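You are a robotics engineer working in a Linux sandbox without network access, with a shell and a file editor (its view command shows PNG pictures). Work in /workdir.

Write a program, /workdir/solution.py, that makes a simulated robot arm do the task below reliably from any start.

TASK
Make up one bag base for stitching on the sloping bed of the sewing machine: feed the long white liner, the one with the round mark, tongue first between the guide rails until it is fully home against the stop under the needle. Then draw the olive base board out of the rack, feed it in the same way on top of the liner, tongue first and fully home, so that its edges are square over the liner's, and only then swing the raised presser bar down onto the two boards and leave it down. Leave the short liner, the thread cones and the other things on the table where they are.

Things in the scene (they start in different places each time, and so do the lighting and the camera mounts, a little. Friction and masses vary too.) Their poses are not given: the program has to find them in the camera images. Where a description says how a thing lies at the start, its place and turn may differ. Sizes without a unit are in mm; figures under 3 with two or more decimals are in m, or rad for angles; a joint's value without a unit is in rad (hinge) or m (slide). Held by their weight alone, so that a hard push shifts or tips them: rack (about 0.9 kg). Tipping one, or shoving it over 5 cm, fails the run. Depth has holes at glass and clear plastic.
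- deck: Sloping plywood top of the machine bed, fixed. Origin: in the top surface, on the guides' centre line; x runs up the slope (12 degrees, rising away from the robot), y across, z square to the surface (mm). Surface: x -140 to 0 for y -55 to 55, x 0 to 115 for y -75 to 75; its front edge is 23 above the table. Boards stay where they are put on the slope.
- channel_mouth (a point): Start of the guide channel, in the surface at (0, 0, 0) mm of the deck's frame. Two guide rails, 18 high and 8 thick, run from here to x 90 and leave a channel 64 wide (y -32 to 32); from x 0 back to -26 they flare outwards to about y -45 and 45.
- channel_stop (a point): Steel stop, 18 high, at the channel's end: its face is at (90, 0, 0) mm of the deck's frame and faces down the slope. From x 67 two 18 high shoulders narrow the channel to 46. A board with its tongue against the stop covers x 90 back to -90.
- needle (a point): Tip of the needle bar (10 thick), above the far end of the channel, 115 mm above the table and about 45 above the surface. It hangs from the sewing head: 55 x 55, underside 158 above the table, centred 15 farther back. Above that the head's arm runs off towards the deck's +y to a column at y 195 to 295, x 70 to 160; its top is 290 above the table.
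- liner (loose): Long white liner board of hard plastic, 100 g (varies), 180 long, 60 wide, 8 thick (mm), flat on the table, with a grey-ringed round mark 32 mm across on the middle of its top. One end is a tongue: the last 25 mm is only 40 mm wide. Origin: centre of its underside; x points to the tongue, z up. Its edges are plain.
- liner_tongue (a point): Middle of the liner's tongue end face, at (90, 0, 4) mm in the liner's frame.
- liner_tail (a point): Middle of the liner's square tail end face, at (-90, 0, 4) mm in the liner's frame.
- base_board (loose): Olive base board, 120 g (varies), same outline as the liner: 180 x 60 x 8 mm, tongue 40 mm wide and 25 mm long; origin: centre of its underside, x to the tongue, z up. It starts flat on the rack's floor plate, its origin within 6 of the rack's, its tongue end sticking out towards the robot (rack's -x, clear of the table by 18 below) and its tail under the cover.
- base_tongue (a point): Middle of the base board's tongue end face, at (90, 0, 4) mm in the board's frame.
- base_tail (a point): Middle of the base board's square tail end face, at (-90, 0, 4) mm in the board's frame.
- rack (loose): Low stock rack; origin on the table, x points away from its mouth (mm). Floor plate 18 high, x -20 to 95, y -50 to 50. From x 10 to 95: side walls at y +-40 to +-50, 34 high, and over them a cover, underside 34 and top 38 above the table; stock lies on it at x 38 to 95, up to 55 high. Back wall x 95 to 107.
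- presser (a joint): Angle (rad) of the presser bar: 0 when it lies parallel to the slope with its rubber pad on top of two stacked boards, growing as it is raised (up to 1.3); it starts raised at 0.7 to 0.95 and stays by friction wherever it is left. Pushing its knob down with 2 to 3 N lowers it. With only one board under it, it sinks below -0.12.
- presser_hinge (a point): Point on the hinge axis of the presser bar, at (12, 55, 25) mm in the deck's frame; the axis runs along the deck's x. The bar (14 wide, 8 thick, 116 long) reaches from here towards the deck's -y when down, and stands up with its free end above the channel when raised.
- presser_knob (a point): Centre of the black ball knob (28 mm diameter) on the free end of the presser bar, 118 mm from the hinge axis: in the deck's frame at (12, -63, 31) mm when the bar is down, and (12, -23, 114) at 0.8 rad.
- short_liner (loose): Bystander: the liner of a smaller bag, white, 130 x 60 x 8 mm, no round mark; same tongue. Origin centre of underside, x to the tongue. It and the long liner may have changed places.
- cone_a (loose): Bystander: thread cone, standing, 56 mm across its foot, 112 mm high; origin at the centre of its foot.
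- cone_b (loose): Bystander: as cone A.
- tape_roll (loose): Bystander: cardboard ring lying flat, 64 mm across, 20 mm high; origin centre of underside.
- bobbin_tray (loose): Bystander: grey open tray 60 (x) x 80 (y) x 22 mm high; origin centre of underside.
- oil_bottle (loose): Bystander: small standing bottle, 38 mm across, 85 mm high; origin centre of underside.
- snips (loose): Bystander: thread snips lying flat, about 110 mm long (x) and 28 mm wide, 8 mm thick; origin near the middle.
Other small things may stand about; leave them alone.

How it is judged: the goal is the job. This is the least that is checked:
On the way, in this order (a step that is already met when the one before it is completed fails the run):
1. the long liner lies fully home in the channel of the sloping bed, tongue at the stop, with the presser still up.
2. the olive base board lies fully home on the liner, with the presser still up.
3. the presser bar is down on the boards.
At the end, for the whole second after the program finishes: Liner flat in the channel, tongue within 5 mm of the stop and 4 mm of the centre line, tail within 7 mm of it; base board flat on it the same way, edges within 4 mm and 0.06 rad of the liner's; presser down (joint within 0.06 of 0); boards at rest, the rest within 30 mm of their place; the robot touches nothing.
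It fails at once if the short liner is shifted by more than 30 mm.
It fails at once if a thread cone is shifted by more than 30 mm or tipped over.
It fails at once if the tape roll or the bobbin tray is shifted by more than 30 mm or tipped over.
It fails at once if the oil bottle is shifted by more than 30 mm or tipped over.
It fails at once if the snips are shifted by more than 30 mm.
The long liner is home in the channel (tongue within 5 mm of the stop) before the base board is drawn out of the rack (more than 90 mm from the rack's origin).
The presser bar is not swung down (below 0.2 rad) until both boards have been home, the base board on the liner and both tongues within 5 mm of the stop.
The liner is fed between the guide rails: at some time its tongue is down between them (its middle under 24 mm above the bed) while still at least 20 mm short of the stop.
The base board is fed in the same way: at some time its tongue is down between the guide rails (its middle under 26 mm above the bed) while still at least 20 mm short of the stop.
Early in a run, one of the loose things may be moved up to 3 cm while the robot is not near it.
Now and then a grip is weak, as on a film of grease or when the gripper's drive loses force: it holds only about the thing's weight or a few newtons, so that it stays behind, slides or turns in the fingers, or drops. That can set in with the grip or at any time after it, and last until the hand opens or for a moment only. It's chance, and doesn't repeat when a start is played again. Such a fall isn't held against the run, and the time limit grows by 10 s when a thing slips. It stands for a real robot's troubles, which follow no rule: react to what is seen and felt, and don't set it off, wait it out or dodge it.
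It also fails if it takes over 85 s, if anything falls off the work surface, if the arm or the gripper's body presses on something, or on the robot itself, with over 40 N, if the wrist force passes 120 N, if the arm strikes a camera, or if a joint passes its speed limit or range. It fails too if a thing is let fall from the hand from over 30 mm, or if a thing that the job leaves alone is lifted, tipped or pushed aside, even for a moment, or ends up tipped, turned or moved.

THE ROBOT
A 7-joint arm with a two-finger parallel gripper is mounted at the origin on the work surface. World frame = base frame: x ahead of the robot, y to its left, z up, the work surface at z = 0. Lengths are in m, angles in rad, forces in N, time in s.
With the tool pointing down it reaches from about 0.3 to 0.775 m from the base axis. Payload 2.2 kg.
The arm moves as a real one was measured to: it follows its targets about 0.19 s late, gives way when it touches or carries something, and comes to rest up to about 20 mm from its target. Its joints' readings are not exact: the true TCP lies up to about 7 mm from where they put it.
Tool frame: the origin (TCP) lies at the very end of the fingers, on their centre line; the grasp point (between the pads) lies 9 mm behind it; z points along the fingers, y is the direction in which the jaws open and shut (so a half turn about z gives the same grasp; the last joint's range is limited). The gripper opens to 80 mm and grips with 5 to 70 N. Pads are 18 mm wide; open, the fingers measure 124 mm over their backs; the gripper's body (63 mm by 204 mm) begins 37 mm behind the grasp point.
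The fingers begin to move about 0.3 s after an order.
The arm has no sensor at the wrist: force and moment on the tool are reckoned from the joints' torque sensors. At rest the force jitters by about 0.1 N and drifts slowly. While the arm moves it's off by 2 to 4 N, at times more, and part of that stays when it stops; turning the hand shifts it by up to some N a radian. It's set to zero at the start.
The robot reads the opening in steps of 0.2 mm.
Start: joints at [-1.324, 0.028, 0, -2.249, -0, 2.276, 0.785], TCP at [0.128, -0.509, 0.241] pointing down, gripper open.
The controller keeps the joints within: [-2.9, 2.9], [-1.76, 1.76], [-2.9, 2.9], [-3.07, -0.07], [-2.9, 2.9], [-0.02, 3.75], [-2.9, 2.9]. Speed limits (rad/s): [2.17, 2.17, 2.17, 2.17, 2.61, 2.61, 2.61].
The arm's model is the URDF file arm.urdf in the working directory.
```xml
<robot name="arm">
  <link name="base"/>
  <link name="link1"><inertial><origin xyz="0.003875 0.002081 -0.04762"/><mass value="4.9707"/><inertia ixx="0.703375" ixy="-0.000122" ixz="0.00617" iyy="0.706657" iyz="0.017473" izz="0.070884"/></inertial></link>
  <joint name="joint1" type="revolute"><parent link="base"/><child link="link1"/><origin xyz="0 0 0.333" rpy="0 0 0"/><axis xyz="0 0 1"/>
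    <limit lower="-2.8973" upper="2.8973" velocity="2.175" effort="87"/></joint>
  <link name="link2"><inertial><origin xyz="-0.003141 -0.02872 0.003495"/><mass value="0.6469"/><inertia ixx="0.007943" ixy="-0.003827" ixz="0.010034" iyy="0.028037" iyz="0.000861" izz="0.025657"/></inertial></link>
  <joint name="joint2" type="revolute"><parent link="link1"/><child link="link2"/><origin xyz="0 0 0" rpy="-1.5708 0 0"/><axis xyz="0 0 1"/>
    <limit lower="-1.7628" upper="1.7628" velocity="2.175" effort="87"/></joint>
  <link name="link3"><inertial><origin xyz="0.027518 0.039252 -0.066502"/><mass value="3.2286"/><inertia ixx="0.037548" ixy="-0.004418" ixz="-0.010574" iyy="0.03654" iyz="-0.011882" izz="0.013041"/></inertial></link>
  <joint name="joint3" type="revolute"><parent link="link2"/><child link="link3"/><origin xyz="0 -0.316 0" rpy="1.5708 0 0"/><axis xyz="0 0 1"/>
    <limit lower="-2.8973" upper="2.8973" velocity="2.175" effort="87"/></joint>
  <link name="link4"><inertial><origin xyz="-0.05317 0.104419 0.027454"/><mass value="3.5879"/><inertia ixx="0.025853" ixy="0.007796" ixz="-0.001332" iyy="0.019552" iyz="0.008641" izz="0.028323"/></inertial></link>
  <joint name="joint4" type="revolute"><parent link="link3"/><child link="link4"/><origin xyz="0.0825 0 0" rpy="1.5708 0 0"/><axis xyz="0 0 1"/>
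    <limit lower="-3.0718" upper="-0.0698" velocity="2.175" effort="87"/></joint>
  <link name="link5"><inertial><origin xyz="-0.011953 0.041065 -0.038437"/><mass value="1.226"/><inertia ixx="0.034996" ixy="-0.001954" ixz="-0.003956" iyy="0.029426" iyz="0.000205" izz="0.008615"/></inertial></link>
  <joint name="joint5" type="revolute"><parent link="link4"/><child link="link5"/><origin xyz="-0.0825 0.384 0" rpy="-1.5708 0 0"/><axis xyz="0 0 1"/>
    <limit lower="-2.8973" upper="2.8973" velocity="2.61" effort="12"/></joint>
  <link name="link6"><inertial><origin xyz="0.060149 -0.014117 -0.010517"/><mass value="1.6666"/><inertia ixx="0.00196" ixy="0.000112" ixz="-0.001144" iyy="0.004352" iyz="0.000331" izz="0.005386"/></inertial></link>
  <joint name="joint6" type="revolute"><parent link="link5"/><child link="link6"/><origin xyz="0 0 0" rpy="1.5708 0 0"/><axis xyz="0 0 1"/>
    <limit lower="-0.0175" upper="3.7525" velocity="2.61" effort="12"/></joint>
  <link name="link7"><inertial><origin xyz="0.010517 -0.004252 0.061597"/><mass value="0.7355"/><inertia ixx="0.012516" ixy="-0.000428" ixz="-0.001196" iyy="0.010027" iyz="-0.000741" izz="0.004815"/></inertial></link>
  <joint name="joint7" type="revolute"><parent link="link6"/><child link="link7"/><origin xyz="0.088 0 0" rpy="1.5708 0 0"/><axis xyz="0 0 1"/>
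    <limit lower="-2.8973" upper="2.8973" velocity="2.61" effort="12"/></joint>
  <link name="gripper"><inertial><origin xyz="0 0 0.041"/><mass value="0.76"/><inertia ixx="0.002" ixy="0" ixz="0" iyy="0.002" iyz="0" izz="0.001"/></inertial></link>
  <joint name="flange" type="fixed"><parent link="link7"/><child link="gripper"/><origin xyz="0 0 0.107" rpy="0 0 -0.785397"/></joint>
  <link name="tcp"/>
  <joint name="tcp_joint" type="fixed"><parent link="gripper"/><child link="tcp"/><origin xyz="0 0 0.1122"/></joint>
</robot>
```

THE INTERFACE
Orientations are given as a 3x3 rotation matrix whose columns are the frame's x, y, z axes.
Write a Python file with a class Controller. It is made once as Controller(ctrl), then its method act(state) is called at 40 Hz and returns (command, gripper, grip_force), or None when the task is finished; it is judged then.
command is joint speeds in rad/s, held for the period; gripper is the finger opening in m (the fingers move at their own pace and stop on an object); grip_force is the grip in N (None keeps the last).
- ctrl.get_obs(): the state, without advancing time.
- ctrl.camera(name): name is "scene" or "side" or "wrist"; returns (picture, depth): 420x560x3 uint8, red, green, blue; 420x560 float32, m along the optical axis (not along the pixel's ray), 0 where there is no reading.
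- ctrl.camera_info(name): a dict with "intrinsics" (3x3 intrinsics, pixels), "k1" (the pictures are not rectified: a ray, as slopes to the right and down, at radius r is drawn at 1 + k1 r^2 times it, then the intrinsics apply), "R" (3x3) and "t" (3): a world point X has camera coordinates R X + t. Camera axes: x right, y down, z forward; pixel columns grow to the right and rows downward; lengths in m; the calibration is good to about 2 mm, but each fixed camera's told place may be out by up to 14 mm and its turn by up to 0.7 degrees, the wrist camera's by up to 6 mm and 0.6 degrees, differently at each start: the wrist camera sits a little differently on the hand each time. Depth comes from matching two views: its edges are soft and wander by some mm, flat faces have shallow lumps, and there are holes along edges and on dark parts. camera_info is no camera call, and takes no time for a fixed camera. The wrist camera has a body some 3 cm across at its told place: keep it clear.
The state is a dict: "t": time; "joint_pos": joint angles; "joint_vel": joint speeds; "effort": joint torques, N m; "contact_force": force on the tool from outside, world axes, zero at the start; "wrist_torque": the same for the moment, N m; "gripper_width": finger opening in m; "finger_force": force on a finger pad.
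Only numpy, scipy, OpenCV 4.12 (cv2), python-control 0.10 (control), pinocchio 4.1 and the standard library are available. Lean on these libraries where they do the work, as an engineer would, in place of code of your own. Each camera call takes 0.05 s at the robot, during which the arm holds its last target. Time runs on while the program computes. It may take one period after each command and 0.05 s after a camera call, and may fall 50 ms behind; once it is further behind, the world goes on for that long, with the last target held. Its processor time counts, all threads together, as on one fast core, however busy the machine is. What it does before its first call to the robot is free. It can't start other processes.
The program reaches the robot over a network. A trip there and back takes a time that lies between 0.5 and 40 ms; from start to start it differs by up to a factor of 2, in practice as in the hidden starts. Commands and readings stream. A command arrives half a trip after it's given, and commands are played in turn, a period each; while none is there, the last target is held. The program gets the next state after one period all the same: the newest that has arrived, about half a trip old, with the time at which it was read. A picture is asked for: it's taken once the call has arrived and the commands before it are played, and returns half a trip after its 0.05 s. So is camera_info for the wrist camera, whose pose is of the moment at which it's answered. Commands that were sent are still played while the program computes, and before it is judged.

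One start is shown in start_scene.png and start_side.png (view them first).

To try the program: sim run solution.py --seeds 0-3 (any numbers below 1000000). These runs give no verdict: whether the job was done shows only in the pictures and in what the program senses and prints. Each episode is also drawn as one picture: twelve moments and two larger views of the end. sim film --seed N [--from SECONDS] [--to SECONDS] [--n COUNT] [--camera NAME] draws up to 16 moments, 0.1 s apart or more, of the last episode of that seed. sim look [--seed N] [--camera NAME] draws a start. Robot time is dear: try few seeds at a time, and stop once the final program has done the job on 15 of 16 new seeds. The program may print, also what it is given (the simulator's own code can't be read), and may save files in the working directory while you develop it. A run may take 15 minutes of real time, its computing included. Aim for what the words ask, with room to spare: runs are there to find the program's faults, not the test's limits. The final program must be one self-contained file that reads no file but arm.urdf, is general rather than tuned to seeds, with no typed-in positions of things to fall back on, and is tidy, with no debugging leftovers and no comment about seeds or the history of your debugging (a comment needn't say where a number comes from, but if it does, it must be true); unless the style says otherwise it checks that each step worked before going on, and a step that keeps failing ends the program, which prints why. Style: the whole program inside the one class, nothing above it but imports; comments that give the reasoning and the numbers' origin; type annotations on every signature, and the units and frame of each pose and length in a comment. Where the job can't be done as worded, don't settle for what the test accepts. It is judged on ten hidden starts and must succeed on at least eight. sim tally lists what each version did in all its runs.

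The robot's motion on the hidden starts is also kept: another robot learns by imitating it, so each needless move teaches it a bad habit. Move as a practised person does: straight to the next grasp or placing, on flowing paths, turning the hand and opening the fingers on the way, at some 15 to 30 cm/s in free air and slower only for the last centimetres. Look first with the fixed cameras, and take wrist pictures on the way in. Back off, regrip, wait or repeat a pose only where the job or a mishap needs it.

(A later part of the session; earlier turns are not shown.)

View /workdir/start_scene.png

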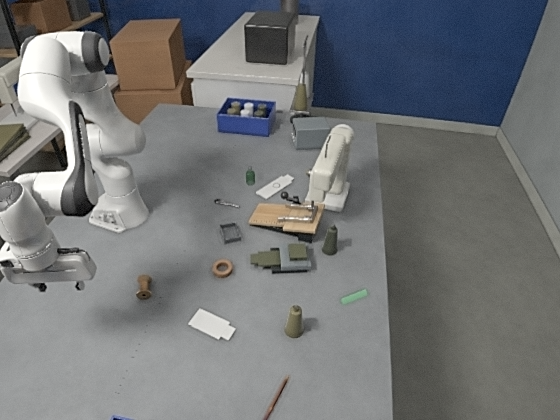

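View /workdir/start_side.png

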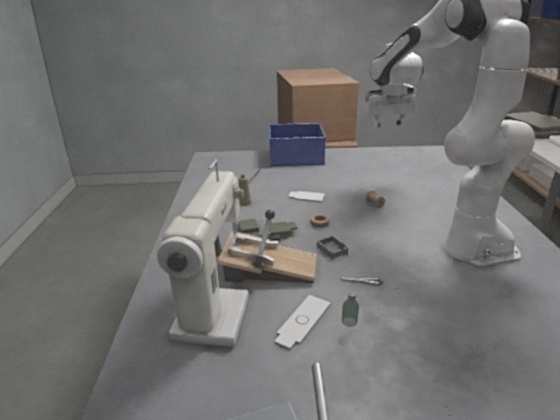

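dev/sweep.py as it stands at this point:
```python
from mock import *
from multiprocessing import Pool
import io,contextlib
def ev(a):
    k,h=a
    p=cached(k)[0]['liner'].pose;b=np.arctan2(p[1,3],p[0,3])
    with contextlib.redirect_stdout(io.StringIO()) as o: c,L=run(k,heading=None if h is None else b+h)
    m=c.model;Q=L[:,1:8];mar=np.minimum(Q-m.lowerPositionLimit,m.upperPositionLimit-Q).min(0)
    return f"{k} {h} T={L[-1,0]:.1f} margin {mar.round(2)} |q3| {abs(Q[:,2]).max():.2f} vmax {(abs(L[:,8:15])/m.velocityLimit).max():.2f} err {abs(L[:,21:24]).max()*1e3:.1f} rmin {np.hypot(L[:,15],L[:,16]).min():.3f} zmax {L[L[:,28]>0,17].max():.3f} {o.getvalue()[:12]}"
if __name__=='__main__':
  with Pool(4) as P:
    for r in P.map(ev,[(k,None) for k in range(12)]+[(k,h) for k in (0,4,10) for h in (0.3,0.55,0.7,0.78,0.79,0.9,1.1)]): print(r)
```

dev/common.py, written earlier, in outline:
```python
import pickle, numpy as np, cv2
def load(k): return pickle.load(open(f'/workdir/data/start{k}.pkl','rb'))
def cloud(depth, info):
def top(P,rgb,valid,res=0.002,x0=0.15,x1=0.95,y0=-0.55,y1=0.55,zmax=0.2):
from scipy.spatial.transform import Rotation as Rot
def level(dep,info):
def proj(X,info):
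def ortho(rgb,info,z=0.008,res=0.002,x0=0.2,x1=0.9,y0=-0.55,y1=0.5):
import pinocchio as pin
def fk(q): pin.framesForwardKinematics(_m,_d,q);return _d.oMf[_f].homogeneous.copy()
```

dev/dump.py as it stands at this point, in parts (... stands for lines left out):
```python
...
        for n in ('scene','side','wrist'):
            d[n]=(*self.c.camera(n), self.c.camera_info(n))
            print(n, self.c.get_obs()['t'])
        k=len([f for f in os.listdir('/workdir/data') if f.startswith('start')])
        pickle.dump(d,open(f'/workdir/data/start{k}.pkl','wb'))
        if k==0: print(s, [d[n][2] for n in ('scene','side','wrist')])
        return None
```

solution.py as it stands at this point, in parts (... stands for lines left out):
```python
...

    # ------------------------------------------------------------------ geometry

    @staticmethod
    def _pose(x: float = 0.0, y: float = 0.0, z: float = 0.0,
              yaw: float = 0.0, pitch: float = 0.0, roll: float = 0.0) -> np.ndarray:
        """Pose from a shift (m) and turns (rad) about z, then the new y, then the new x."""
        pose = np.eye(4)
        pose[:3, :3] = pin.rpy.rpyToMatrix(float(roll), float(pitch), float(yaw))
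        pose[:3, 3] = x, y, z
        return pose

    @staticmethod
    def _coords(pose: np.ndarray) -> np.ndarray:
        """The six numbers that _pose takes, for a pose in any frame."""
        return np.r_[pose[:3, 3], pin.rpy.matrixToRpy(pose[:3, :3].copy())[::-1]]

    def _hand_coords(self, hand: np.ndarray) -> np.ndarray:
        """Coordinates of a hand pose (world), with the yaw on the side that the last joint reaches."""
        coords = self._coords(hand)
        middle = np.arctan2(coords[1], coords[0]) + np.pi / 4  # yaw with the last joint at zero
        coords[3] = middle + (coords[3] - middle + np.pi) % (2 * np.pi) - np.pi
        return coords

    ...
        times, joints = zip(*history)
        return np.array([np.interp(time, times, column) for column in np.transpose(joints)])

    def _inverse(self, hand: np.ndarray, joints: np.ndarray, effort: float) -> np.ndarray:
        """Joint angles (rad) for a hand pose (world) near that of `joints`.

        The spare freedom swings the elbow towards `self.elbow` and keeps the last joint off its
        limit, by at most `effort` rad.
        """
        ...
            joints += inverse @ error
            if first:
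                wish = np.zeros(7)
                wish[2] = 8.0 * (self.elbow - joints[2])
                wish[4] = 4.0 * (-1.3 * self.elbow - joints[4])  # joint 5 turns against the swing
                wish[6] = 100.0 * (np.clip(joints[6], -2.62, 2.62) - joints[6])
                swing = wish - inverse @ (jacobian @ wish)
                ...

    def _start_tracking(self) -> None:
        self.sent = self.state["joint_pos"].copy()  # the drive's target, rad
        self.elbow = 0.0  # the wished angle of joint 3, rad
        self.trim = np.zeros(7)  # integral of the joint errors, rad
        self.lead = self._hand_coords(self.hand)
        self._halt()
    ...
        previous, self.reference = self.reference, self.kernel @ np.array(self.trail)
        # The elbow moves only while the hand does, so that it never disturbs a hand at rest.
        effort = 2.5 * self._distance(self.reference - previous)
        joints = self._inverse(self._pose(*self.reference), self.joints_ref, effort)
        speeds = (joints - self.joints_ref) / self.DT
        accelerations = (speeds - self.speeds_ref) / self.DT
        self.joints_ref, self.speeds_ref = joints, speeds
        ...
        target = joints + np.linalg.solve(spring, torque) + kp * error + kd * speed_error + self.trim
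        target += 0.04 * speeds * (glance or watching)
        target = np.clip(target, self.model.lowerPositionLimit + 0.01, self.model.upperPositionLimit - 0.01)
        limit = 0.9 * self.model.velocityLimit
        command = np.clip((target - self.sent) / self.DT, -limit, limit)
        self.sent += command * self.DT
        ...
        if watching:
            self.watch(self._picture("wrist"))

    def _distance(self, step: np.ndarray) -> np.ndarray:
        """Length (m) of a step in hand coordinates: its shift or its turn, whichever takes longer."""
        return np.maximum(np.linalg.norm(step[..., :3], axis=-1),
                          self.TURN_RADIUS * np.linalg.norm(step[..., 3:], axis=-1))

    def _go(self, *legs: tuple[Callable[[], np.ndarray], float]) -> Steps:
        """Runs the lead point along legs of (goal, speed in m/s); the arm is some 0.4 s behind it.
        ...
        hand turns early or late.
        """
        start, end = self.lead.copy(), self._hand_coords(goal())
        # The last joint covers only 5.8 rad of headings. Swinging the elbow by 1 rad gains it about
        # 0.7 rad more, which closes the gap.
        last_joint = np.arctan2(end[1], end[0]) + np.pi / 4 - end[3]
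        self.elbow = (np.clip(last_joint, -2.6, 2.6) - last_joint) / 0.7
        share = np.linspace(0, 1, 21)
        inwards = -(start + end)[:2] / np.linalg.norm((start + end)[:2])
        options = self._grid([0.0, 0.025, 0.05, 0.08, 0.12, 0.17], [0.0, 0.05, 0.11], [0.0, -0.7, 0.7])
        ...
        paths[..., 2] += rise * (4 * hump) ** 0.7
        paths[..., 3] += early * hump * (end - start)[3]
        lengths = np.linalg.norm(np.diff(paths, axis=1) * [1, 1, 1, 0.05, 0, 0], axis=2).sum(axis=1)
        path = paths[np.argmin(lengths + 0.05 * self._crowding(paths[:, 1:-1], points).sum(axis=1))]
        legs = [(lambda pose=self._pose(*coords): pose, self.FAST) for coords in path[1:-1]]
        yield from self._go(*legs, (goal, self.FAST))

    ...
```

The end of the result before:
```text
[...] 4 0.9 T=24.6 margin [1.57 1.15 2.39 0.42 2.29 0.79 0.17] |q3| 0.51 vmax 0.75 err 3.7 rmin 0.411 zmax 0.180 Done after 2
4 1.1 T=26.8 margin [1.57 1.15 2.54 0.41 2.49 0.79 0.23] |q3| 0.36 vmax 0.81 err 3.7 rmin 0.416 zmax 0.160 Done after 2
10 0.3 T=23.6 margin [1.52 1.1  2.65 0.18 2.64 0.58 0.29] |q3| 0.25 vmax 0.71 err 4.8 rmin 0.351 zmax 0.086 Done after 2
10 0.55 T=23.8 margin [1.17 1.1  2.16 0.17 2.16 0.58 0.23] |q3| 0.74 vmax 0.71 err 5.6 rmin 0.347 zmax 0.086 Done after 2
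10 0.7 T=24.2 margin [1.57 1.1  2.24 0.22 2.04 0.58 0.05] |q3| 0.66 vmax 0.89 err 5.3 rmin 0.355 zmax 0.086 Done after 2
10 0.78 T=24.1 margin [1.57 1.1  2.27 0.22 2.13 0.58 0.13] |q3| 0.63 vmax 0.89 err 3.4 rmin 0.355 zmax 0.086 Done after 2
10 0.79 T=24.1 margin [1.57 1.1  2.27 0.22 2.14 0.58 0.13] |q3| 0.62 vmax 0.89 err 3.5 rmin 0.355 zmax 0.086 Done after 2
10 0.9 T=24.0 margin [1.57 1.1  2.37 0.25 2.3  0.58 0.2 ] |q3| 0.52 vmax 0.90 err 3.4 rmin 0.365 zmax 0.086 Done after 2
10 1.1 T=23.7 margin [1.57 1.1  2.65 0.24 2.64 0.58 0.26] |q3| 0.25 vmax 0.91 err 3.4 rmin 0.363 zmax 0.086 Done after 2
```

```bash
cd /workdir; python3 - <<'E'
s=open('solution.py').read()
def rep(a,b):
    global s
    assert s.count(a)==1,(s.count(a),a)
    s=s.replace(a,b)
rep('''        # The last joint covers only 5.8 rad of headings. Swinging the elbow by 1 rad gains it about
        # 0.7 rad more, which closes the gap.
        last_joint = np.arctan2(end[1], end[0]) + np.pi / 4 - end[3]
        self.elbow = (np.clip(last_joint, -2.6, 2.6) - last_joint) / 0.7
''','''        self.goal_elbow = self._elbow(end)
''')
rep('''        path = paths[np.argmin(lengths + 0.05 * self._crowding(paths[:, 1:-1], points).sum(axis=1))]
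''','''        cost = (lengths + 0.05 * self._crowding(paths[:, 1:-1], points).sum(axis=1)
                + 3.0 * np.abs(self._elbow(paths)).max(axis=1))
        path = paths[np.argmin(cost)]
''')
rep("        self.elbow = 0.0  # the wished angle of joint 3, rad\n","        self.goal_elbow = 0.0  # the swing (rad) that the end of the present move needs\n")
rep('''    def _inverse(self, hand: np.ndarray, joints: np.ndarray, effort''','''    @staticmethod
    def _elbow(coords: np.ndarray) -> np.ndarray:
        """The angle (rad) of joint 3 that keeps the last joint off its limit, for hand coordinates.

        The last joint covers only 5.8 rad of headings. By the arm's model, swinging the elbow gains
        it about 0.7 rad a radian, which closes the gap.
        """
        last_joint = np.arctan2(coords[..., 1], coords[..., 0]) + np.pi / 4 - coords[..., 3]
        return (np.clip(last_joint, -2.6, 2.6) - last_joint) / 0.7

    def _inverse(self, hand: np.ndarray, joints: np.ndarray, elbow: float, effort''')
rep("towards `self.elbow` and","towards `elbow` (rad) and")
rep("(self.elbow - joints[2])","(elbow - joints[2])")
rep("-1.3 * self.elbow","-1.3 * elbow")
rep('''        joints = self._inverse(self._pose(*self.reference), self.joints_ref, effort)
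''','''        elbow = max(self.goal_elbow, self._elbow(self.reference), key=abs)
        joints = self._inverse(self._pose(*self.reference), self.joints_ref, elbow, effort)
''')
rep('''    def _distance(self, step: np.ndarray) -> np.ndarray:
        """Length (m) of a step in hand coordinates: its shift or its turn, whichever takes longer."""
        return np.maximum(np.linalg.norm(step[..., :3], axis=-1),
                          self.TURN_RADIUS * np.linalg.norm(step[..., 3:], axis=-1))
''','''    def _distance(self, step: np.ndarray) -> float:
        """Length (m) of a step in hand coordinates, its turn included."""
        return float(np.hypot(np.linalg.norm(step[:3]), self.TURN_RADIUS * np.linalg.norm(step[3:])))
''')
rep("limit = 0.9 *","limit = 0.85 *")
open('solution.py','w').write(s)
E
cd dev; OMP_NUM_THREADS=1 python3 sweep.py | cut -c1-110
cat > trace_tail.py <<'E'

import pickle as _pk, time as _time, os as _os
_Base=Controller
class Controller(_Base):
    def __init__(s,ctrl):
        super().__init__(ctrl); s.L=[]; s.V=[]; s.E=[]
    def p(s,*a):
        s.E.append((s.state['t'],)+a)
    def act(s,state):
        t0=_time.process_time()
        r=super().act(state)
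        if r is not None:
            s.L.append(dict(s.state,sent=s.sent.copy(),ref=s._joints_at(s.plan,s.state['t']-s.DELAY)[:7],cmd=r[0],open=r[1],held=s.held is not None,deck=s.deck,cpu=_time.process_time()-t0,lead=s.lead.copy()))
        else:
            d=dict(L=s.L,V=s.V,E=s.E,lens=s.lenses,attrs={a:getattr(s,a,None) for a in 'deck rack liner base presser heights table mount'.split()})
            k=len([f for f in _os.listdir('/workdir/data') if f.startswith('run')]);fn=f'/workdir/data/run{k}_{_os.getpid()}.pkl'
            _pk.dump(d,open(fn,'wb'));print(fn)
        return r
    def _picture(s,name):
        v=super()._picture(name); s.V.append((s.state['t'],name,v.colour,v.depth.astype(np.float32),v.hand,v.pose.copy())); return v
    def _fit(s,view,pose,shape):
        r=super()._fit(view,pose,shape)
        s.p('deck' if shape is s.deck_shape else 'board',len(s.V)-1,pose,r,view.hand); return r
    def _is_home(s,b):
        r=super()._is_home(b); print('%.1f'%s.state['t'],b.name,'home' if r else 'not home',np.round(s._on_deck(b)*1e3,1),np.round(b.sideways*1e3,1)); return r
    def _presser_angle(s,v):
        r=super()._presser_angle(v); print('presser',r, np.round(s._apply(np.linalg.inv(s.deck),s.hand[:3,3]),4)); return r
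    def _lift(s,b):
        print('%.1f'%s.state['t'],'grip',np.round(s._coords(np.linalg.inv(b.pose)@s.hand)*1e3,1),'want',round(s.grip[0,3],3),'w',s.state['gripper_width'])
        yield from super()._lift(b)
E
cat > go.sh <<'E'
cd /workdir; cat solution.py dev/trace_tail.py > dev/traced.py; sim run dev/traced.py --seeds $1
E
bash go.sh 0-0
```

```text
0 None T=25.7 margin [1.57 0.98 2.69 0.19 2.67 0.54 0.68] |q3| 0.21 vmax 0.70 err 12.3 rmin 0.355 zmax 0.138 D
1 None T=27.1 margin [1.57 1.1  2.72 0.23 2.69 0.66 0.7 ] |q3| 0.17 vmax 0.65 err 5.5 rmin 0.364 zmax 0.086 Do
2 None T=27.0 margin [1.57 0.93 2.7  0.27 2.66 0.7  0.94] |q3| 0.20 vmax 0.81 err 4.4 rmin 0.358 zmax 0.139 Do
3 None T=26.5 margin [1.57 0.9  2.64 0.25 2.51 0.61 0.88] |q3| 0.26 vmax 0.56 err 7.0 rmin 0.377 zmax 0.111 Do
4 None T=25.6 margin [1.57 1.11 2.71 0.5  2.66 0.79 1.11] |q3| 0.19 vmax 0.56 err 4.5 rmin 0.438 zmax 0.160 Do
5 None T=26.3 margin [1.57 0.91 2.72 0.27 2.69 0.6  0.52] |q3| 0.18 vmax 0.82 err 3.9 rmin 0.366 zmax 0.110 Do
6 None T=25.8 margin [1.57 0.98 2.78 0.21 2.7  0.64 0.48] |q3| 0.12 vmax 0.79 err 5.4 rmin 0.348 zmax 0.087 Do
7 None T=25.3 margin [1.57 1.09 2.64 0.23 2.62 0.62 0.89] |q3| 0.26 vmax 0.60 err 5.0 rmin 0.361 zmax 0.086 Do
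8 None T=30.4 margin [1.57 1.05 2.51 0.17 2.48 0.61 0.25] |q3| 0.38 vmax 0.61 err 6.2 rmin 0.345 zmax 0.086 Do
9 None T=26.9 margin [1.57 1.1  2.5  0.24 2.48 0.6  0.23] |q3| 0.39 vmax 0.82 err 4.5 rmin 0.352 zmax 0.111 Do
10 None T=24.8 margin [1.57 1.05 2.65 0.29 2.64 0.58 0.81] |q3| 0.25 vmax 0.65 err 4.3 rmin 0.383 zmax 0.086 D
11 None T=25.7 margin [1.57 0.88 2.62 0.2  2.59 0.68 1.11] |q3| 0.28 vmax 0.65 err 7.0 rmin 0.352 zmax 0.179 D
0 0.3 T=25.6 margin [1.55 1.09 2.69 0.24 2.67 0.54 0.31] |q3| 0.21 vmax 0.62 err 4.6 rmin 0.359 zmax 0.108 Don
0 0.55 T=25.7 margin [1.36 1.07 2.24 0.2  2.21 0.54 0.24] |q3| 0.66 vmax 0.76 err 4.6 rmin 0.362 zmax 0.109 Do
0 0.7 T=26.3 margin [1.57 0.97 2.1  0.22 2.02 0.54 0.07] |q3| 0.80 vmax 0.81 err 4.6 rmin 0.366 zmax 0.140 Don
0 0.78 T=28.2 margin [1.3  0.8  2.01 0.3  1.96 0.54 0.25] |q3| 0.88 vmax 0.62 err 4.0 rmin 0.368 zmax 0.090 Do
0 0.79 T=28.7 margin [1.57 0.82 2.11 0.13 1.99 0.54 0.09] |q3| 0.79 vmax 0.81 err 5.2 rmin 0.320 zmax 0.141 Do
0 0.9 T=26.2 margin [1.57 1.05 2.35 0.21 2.31 0.54 0.22] |q3| 0.54 vmax 0.81 err 4.6 rmin 0.366 zmax 0.139 Don
0 1.1 T=28.5 margin [1.57 0.98 2.5  0.12 2.47 0.54 0.26] |q3| 0.40 vmax 0.82 err 4.3 rmin 0.318 zmax 0.113 Don
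4 0.3 T=25.9 margin [1.52 1.15 2.67 0.16 2.66 0.79 0.26] |q3| 0.22 vmax 0.56 err 4.5 rmin 0.340 zmax 0.178 Don
4 0.55 T=28.2 margin [1.33 1.14 2.31 0.4  2.32 0.79 0.24] |q3| 0.59 vmax 0.57 err 7.0 rmin 0.417 zmax 0.180 Do
4 0.7 T=26.2 margin [0.47 0.98 0.9  0.29 1.86 0.79 0.18] |q3| 1.99 vmax 0.88 err 66.3 rmin 0.336 zmax 0.182 Do
4 0.78 T=26.6 margin [1.57 1.15 2.19 0.39 2.09 0.79 0.12] |q3| 0.71 vmax 0.61 err 4.5 rmin 0.404 zmax 0.179 Do
4 0.79 T=26.6 margin [1.57 1.15 2.2  0.4  2.1  0.79 0.13] |q3| 0.70 vmax 0.61 err 4.5 rmin 0.406 zmax 0.180 Do
4 0.9 T=26.5 margin [1.57 1.15 2.35 0.42 2.28 0.79 0.18] |q3| 0.54 vmax 0.59 err 4.5 rmin 0.410 zmax 0.180 Don
4 1.1 T=28.5 margin [1.57 1.15 2.53 0.41 2.49 0.79 0.24] |q3| 0.37 vmax 0.75 err 4.0 rmin 0.416 zmax 0.160 Don
10 0.3 T=24.7 margin [1.51 1.1  2.65 0.18 2.64 0.58 0.28] |q3| 0.25 vmax 0.60 err 4.3 rmin 0.351 zmax 0.086 Do
10 0.55 T=24.9 margin [1.16 1.1  2.15 0.17 2.16 0.58 0.23] |q3| 0.75 vmax 0.74 err 11.2 rmin 0.347 zmax 0.086 
10 0.7 T=25.8 margin [1.57 1.06 2.06 0.22 1.96 0.58 0.15] |q3| 0.84 vmax 0.68 err 4.3 rmin 0.354 zmax 0.086 Do
10 0.78 T=25.8 margin [1.57 1.1  2.15 0.22 2.09 0.58 0.18] |q3| 0.74 vmax 0.68 err 4.3 rmin 0.354 zmax 0.086 D
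10 0.79 T=25.8 margin [1.57 1.1  2.17 0.22 2.1  0.58 0.19] |q3| 0.73 vmax 0.67 err 4.3 rmin 0.354 zmax 0.086 D
10 0.9 T=25.7 margin [1.57 1.1  2.33 0.25 2.28 0.58 0.22] |q3| 0.57 vmax 0.66 err 4.3 rmin 0.365 zmax 0.086 Do
10 1.1 T=25.5 margin [1.57 1.1  2.65 0.24 2.64 0.58 0.27] |q3| 0.25 vmax 0.65 err 4.3 rmin 0.364 zmax 0.086 Do
seed 0: ran (28.04 s, 0.47 s of it while the program computed)
  peaks (forces smoothed over 0.04 s; joint_speed as a share of its limit): {'wrist_N': 15.13, 'joint_speed': 0.72}
  printed:
    presser 0.8034394986752932 [-0.2959 -0.5862  0.2508]
    6.1 grip [-7.54e+01 -2.00e-01  1.70e+00  3.14e+03  1.50e+00  6.00e-01] want -0.076 w 0.059240999999999995
    10.8 liner home [-0.1 -0.9 -0.3  2.6  1.1 -0.8] [-1.1 -0.6]
    15.1 grip [ 2.2100e+01 -0.0000e+00  1.8000e+00 -3.1401e+03  4.0000e-01  3.0000e-01] want 0.022 w 0.059240999999999995
    20.0 base board not home [-77.9  -0.9   7.9  -5.8  -0.1   0.8] [-0.3 -1.4]
    23.3 base board home [-0.3 -0.8  7.5 -8.1  4.3 -0.9] [-0.  -1.5]
    presser 0.030954989094792662 [ 0.0117 -0.062   0.0871]
    Done after 26.6 s: both boards are home and the presser is down.
    /workdir/data/run0_4790.pkl
seed 0 drawn, picture: /workdir/pics/film_14_0.png
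1 run
```

View /workdir/pics/film_14_0.png

```bash
cd /workdir/dev; cat > show.py <<'E'
from common import *
import sys,glob,os
sys.path.insert(0,'/workdir');os.chdir('/workdir')
from solution import Controller as C
c=C(None)
d=pickle.load(open(glob.glob(f'/workdir/data/run{sys.argv[1]}_*')[0],'rb'));L=d['L']
g=lambda k:np.array([l[k] for l in L]);t=g('t');H=np.array([c._forward(q) for q in g('joint_pos')]);R=np.array([c._forward(q) for q in g('ref')])
D=d['attrs']['deck']
fig,a=plt.subplots(7,1,figsize=(20,18),sharex=True)
a[0].plot(t,c._apply(np.linalg.inv(D),H[:,:3,3]));a[0].set_ylim(-.3,.2)
a[1].plot(t[1:],np.linalg.norm(np.diff(H[:,:3,3],axis=0),axis=1)/np.maximum(np.diff(t),1e-3));a[1].plot([v[0] for v in d['V']],[0]*len(d['V']),'r.')
a[2].plot(t,(H-R)[:,:3,3]@D[:3,:3]*1e3);a[2].set_ylim(-8,8);a[3].plot(t,g('contact_force')@D[:3,:3]);a[4].plot(t,g('gripper_width')*1e3);a[4].plot(t,g('finger_force'));a[5].plot(t,g('joint_vel'));a[6].plot(t,g('cpu'));a[6].set_ylim(0,.15)
for x in a:x.grid()
plt.tight_layout();plt.savefig('m1.png',dpi=90)
V=[v for v in d['V'] if v[1]=='wrist']
if len(sys.argv)>3: V=[v for v in V if float(sys.argv[2])<=v[0]<=float(sys.argv[3])]
ims=[]
for v in V:
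    im=cv2.resize(v[2],(336,252));cv2.putText(im,'%.1f'%v[0],(3,18),0,.6,(255,255,0),2);ims.append(im)
while len(ims)%6: ims.append(ims[0]*0)
cv2.imwrite('m0.png',np.vstack([np.hstack(ims[i:i+6]) for i in range(0,len(ims),6)])[...,::-1])
for e in d['E']:
    if len(sys.argv)>3 and not float(sys.argv[2])<=e[0]<=float(sys.argv[3]): continue
    if e[1]=='deck' and e[4] is not None: print('%.1f'%e[0],'deck ',(c._coords(np.linalg.inv(D)@e[4])*1e3).round(1),'hand',(c._apply(np.linalg.inv(D),e[5][:3,3])*1e3).round())
    if e[1]=='board': print('%.1f'%e[0],'   board',None if e[4] is None else ((c._coords(np.linalg.inv(e[3])@e[4])*1e3).round(1),'hand in board',(c._coords(np.linalg.inv(e[4])@e[5]@c._pose(yaw=np.pi))*1e3).round(1)))
E
python3 show.py 0
```

View /workdir/m0.png

View /workdir/m1.png

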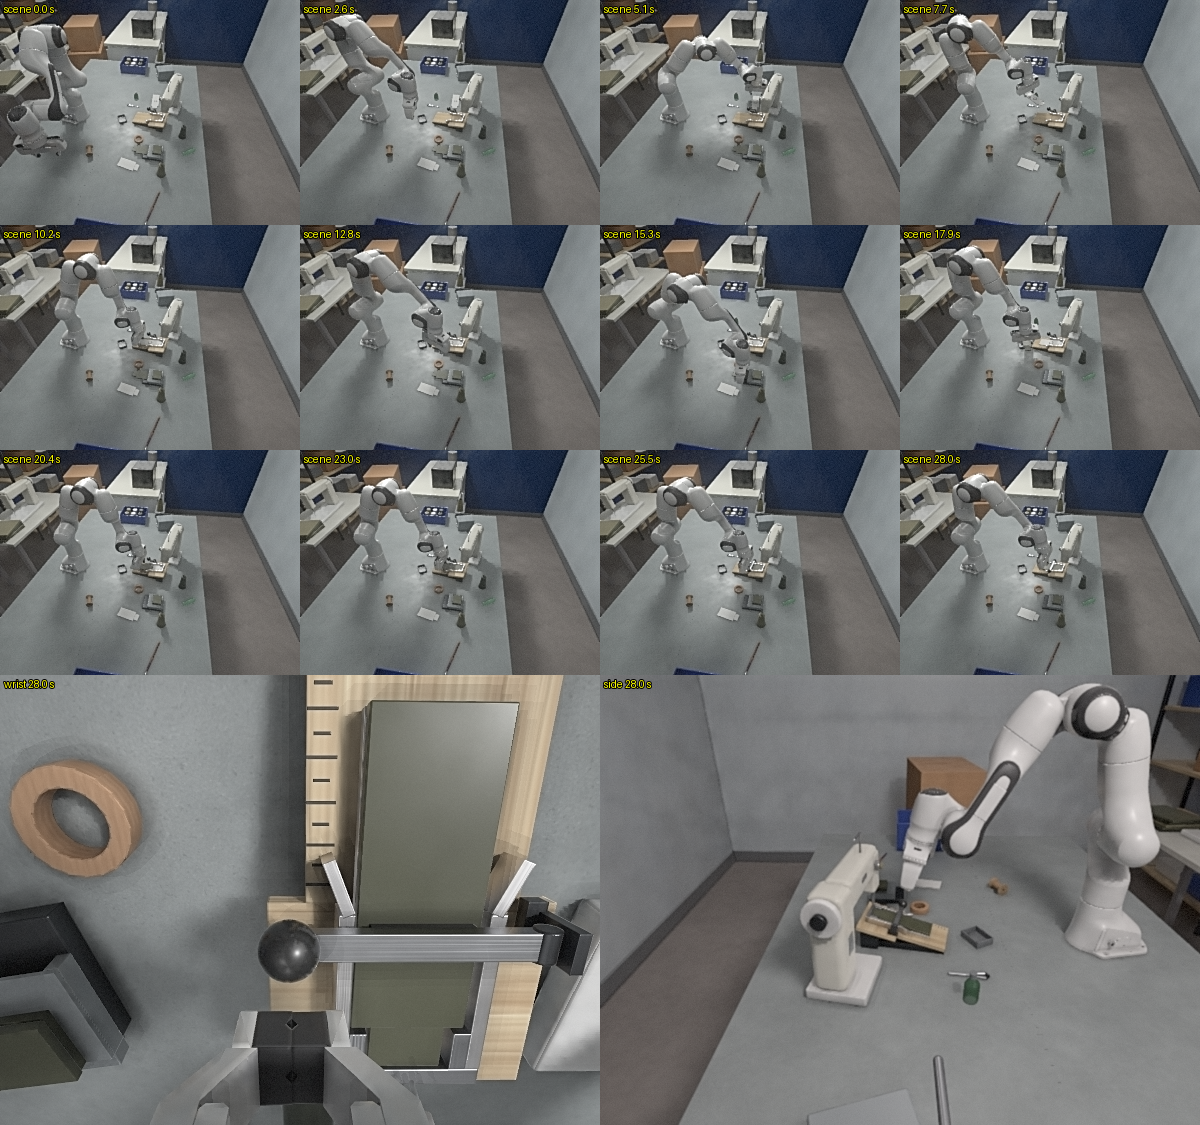

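```text
4.7    board (array([  5. ,  -2. ,   1. , -12.4,  -8.4,   8.5]), 'hand in board', array([-70.7,  -5.3,  87.2,  12.2,   6.4,  -7.5]))
5.2    board (array([-1.3,  0.1, -0. ,  4.3,  2.6, -0.9]), 'hand in board', array([-74.1,  -0. ,  24.5,  -2.7,  -3.6,   0.9]))
6.5    board (array([-0.9, -0.4, -1. ,  1.5,  7.6,  1.5]), 'hand in board', array([-75.2,   0.5,   1.9,  -1.5,  -7.6,  -1.5]))
7.0    board (array([ 0. , -0.4, -0. ,  2. ,  0.4, -0.5]), 'hand in board', array([-75.2,   0.5,   1.9,  -2. ,  -8. ,   0.5]))
7.5    board (array([-0. , -0.4, -0.2,  2.8,  3.1,  0.9]), 'hand in board', array([-75.1,   0.6,   1.8,  -2.8, -11.2,  -0.9]))
7.9    board (array([ 0. , -0.5,  0.2,  1. , -2.3,  1.9]), 'hand in board', array([-75.2,   0.6,   1.8,  -1. ,  -8.8,  -1.9]))
9.8 deck  [ 0.4 -0.9 -0.  -2.1  3.7 -4.5] hand [-112.   -1.   24.]
10.8 deck  [-0.2  0.3 -0.3  0.3  3.8  0.7] hand [-71.  -0.   3.]
10.8    board (array([-0.1, -0.9, -0.3,  2.6,  1.1, -0.8]), 'hand in board', array([-71. ,   0.7,   3.5,  -5.5, -10.8,  -3.9]))
13.7    board (array([  1. ,   3. ,   0.6, -28.1,   4.4,   6.6]), 'hand in board', array([22.1, -3.3, 87.1, 30.9, -1.9, -7.9]))
14.2    board (array([ 0.5, -0.5,  0.1,  0.6,  1. ,  0.6]), 'hand in board', array([21.3,  0.6, 24.4,  5.1, -0.4, -1.2]))
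15.6    board (array([-0. , -0.3, -0.5, -1.3,  4.3,  0.3]), 'hand in board', array([22. ,  0.3,  2. ,  1.3, -4.3, -0.3]))
16.0    board (array([ 0.1, -0.2, -0.2, -5.1, -7. , -1.9]), 'hand in board', array([22. ,  0.3,  2.1,  5.1,  2.7,  1.9]))
16.5    board (array([ 0. , -0.3, -0. , -7.3, -1.4, -1.2]), 'hand in board', array([22. ,  0.5,  2.1,  7.3,  4. ,  1.2]))
16.9    board (array([-0. , -0.2,  0. , -4.2,  0.4, -1.5]), 'hand in board', array([22. ,  0.3,  2.1,  4.2,  3.6,  1.5]))
17.4    board (array([ 0. , -0.3,  0. , -4.4, -0.5, -1.7]), 'hand in board', array([22. ,  0.4,  2. ,  4.4,  4. ,  1.7]))
17.8 deck  [ -0.   -1.9  -2.9  -2.6  12.6 -13.4] hand [-142. -116.   57.]
17.8    board (array([ 0. , -0.3,  0. , -4.7, -0.1, -2. ]), 'hand in board', array([22. ,  0.4,  2. ,  4.7,  4.2,  2. ]))
18.3 deck  [ 0.8 -1.8 -1.1  5.1  9.2 -3.6] hand [-134.  -44.   59.]
18.3    board (array([ 0. , -0.3,  0. , -7.2, -0.3, -2.7]), 'hand in board', array([21.9,  0.5,  2. ,  7.2,  4.4,  2.7]))
18.7 deck  [ 1.2 -0.7 -0.2  9.   6.3 -8.2] hand [-102.   -4.   45.]
19.2 deck  [ 1.  -0.6 -0.4  3.3  2.2 -6.3] hand [-75.  -3.  23.]
20.0 deck  [ 0.3  0.1 -0.5  1.5  5.   0.4] hand [-55.  -0.  10.]
20.0    board (array([ 0. , -0.9, -0.1, -5.8, -0.1,  0.8]), 'hand in board', array([22.8,  0.5,  2.5,  6.4,  1.5, -7.4]))
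20.8    board (array([1.1, 0.4, 0.5, 2.1, 1.2, 0.4]), 'hand in board', array([-38.6,  -0.4,   7.9,   0.1,  -1.3,  -1.5]))
22.2 deck  [-0.4  0.4  0.2 -1.1  3.4  2.5] hand [-117.   -0.   10.]
22.6 deck  [-0.   0.1  0.2 -0.8 -0.1  0.1] hand [-75.   0.  10.]
23.3 deck  [-0.  0.  0.  0.  0.  0.] hand [-55.   1.  11.]
23.3    board (array([-0.3, -0.8, -0.5, -8.1,  4.3, -0.9]), 'hand in board', array([-54.4,   0.9,   3.2,   7.1,  -2.2,   3.5]))
```

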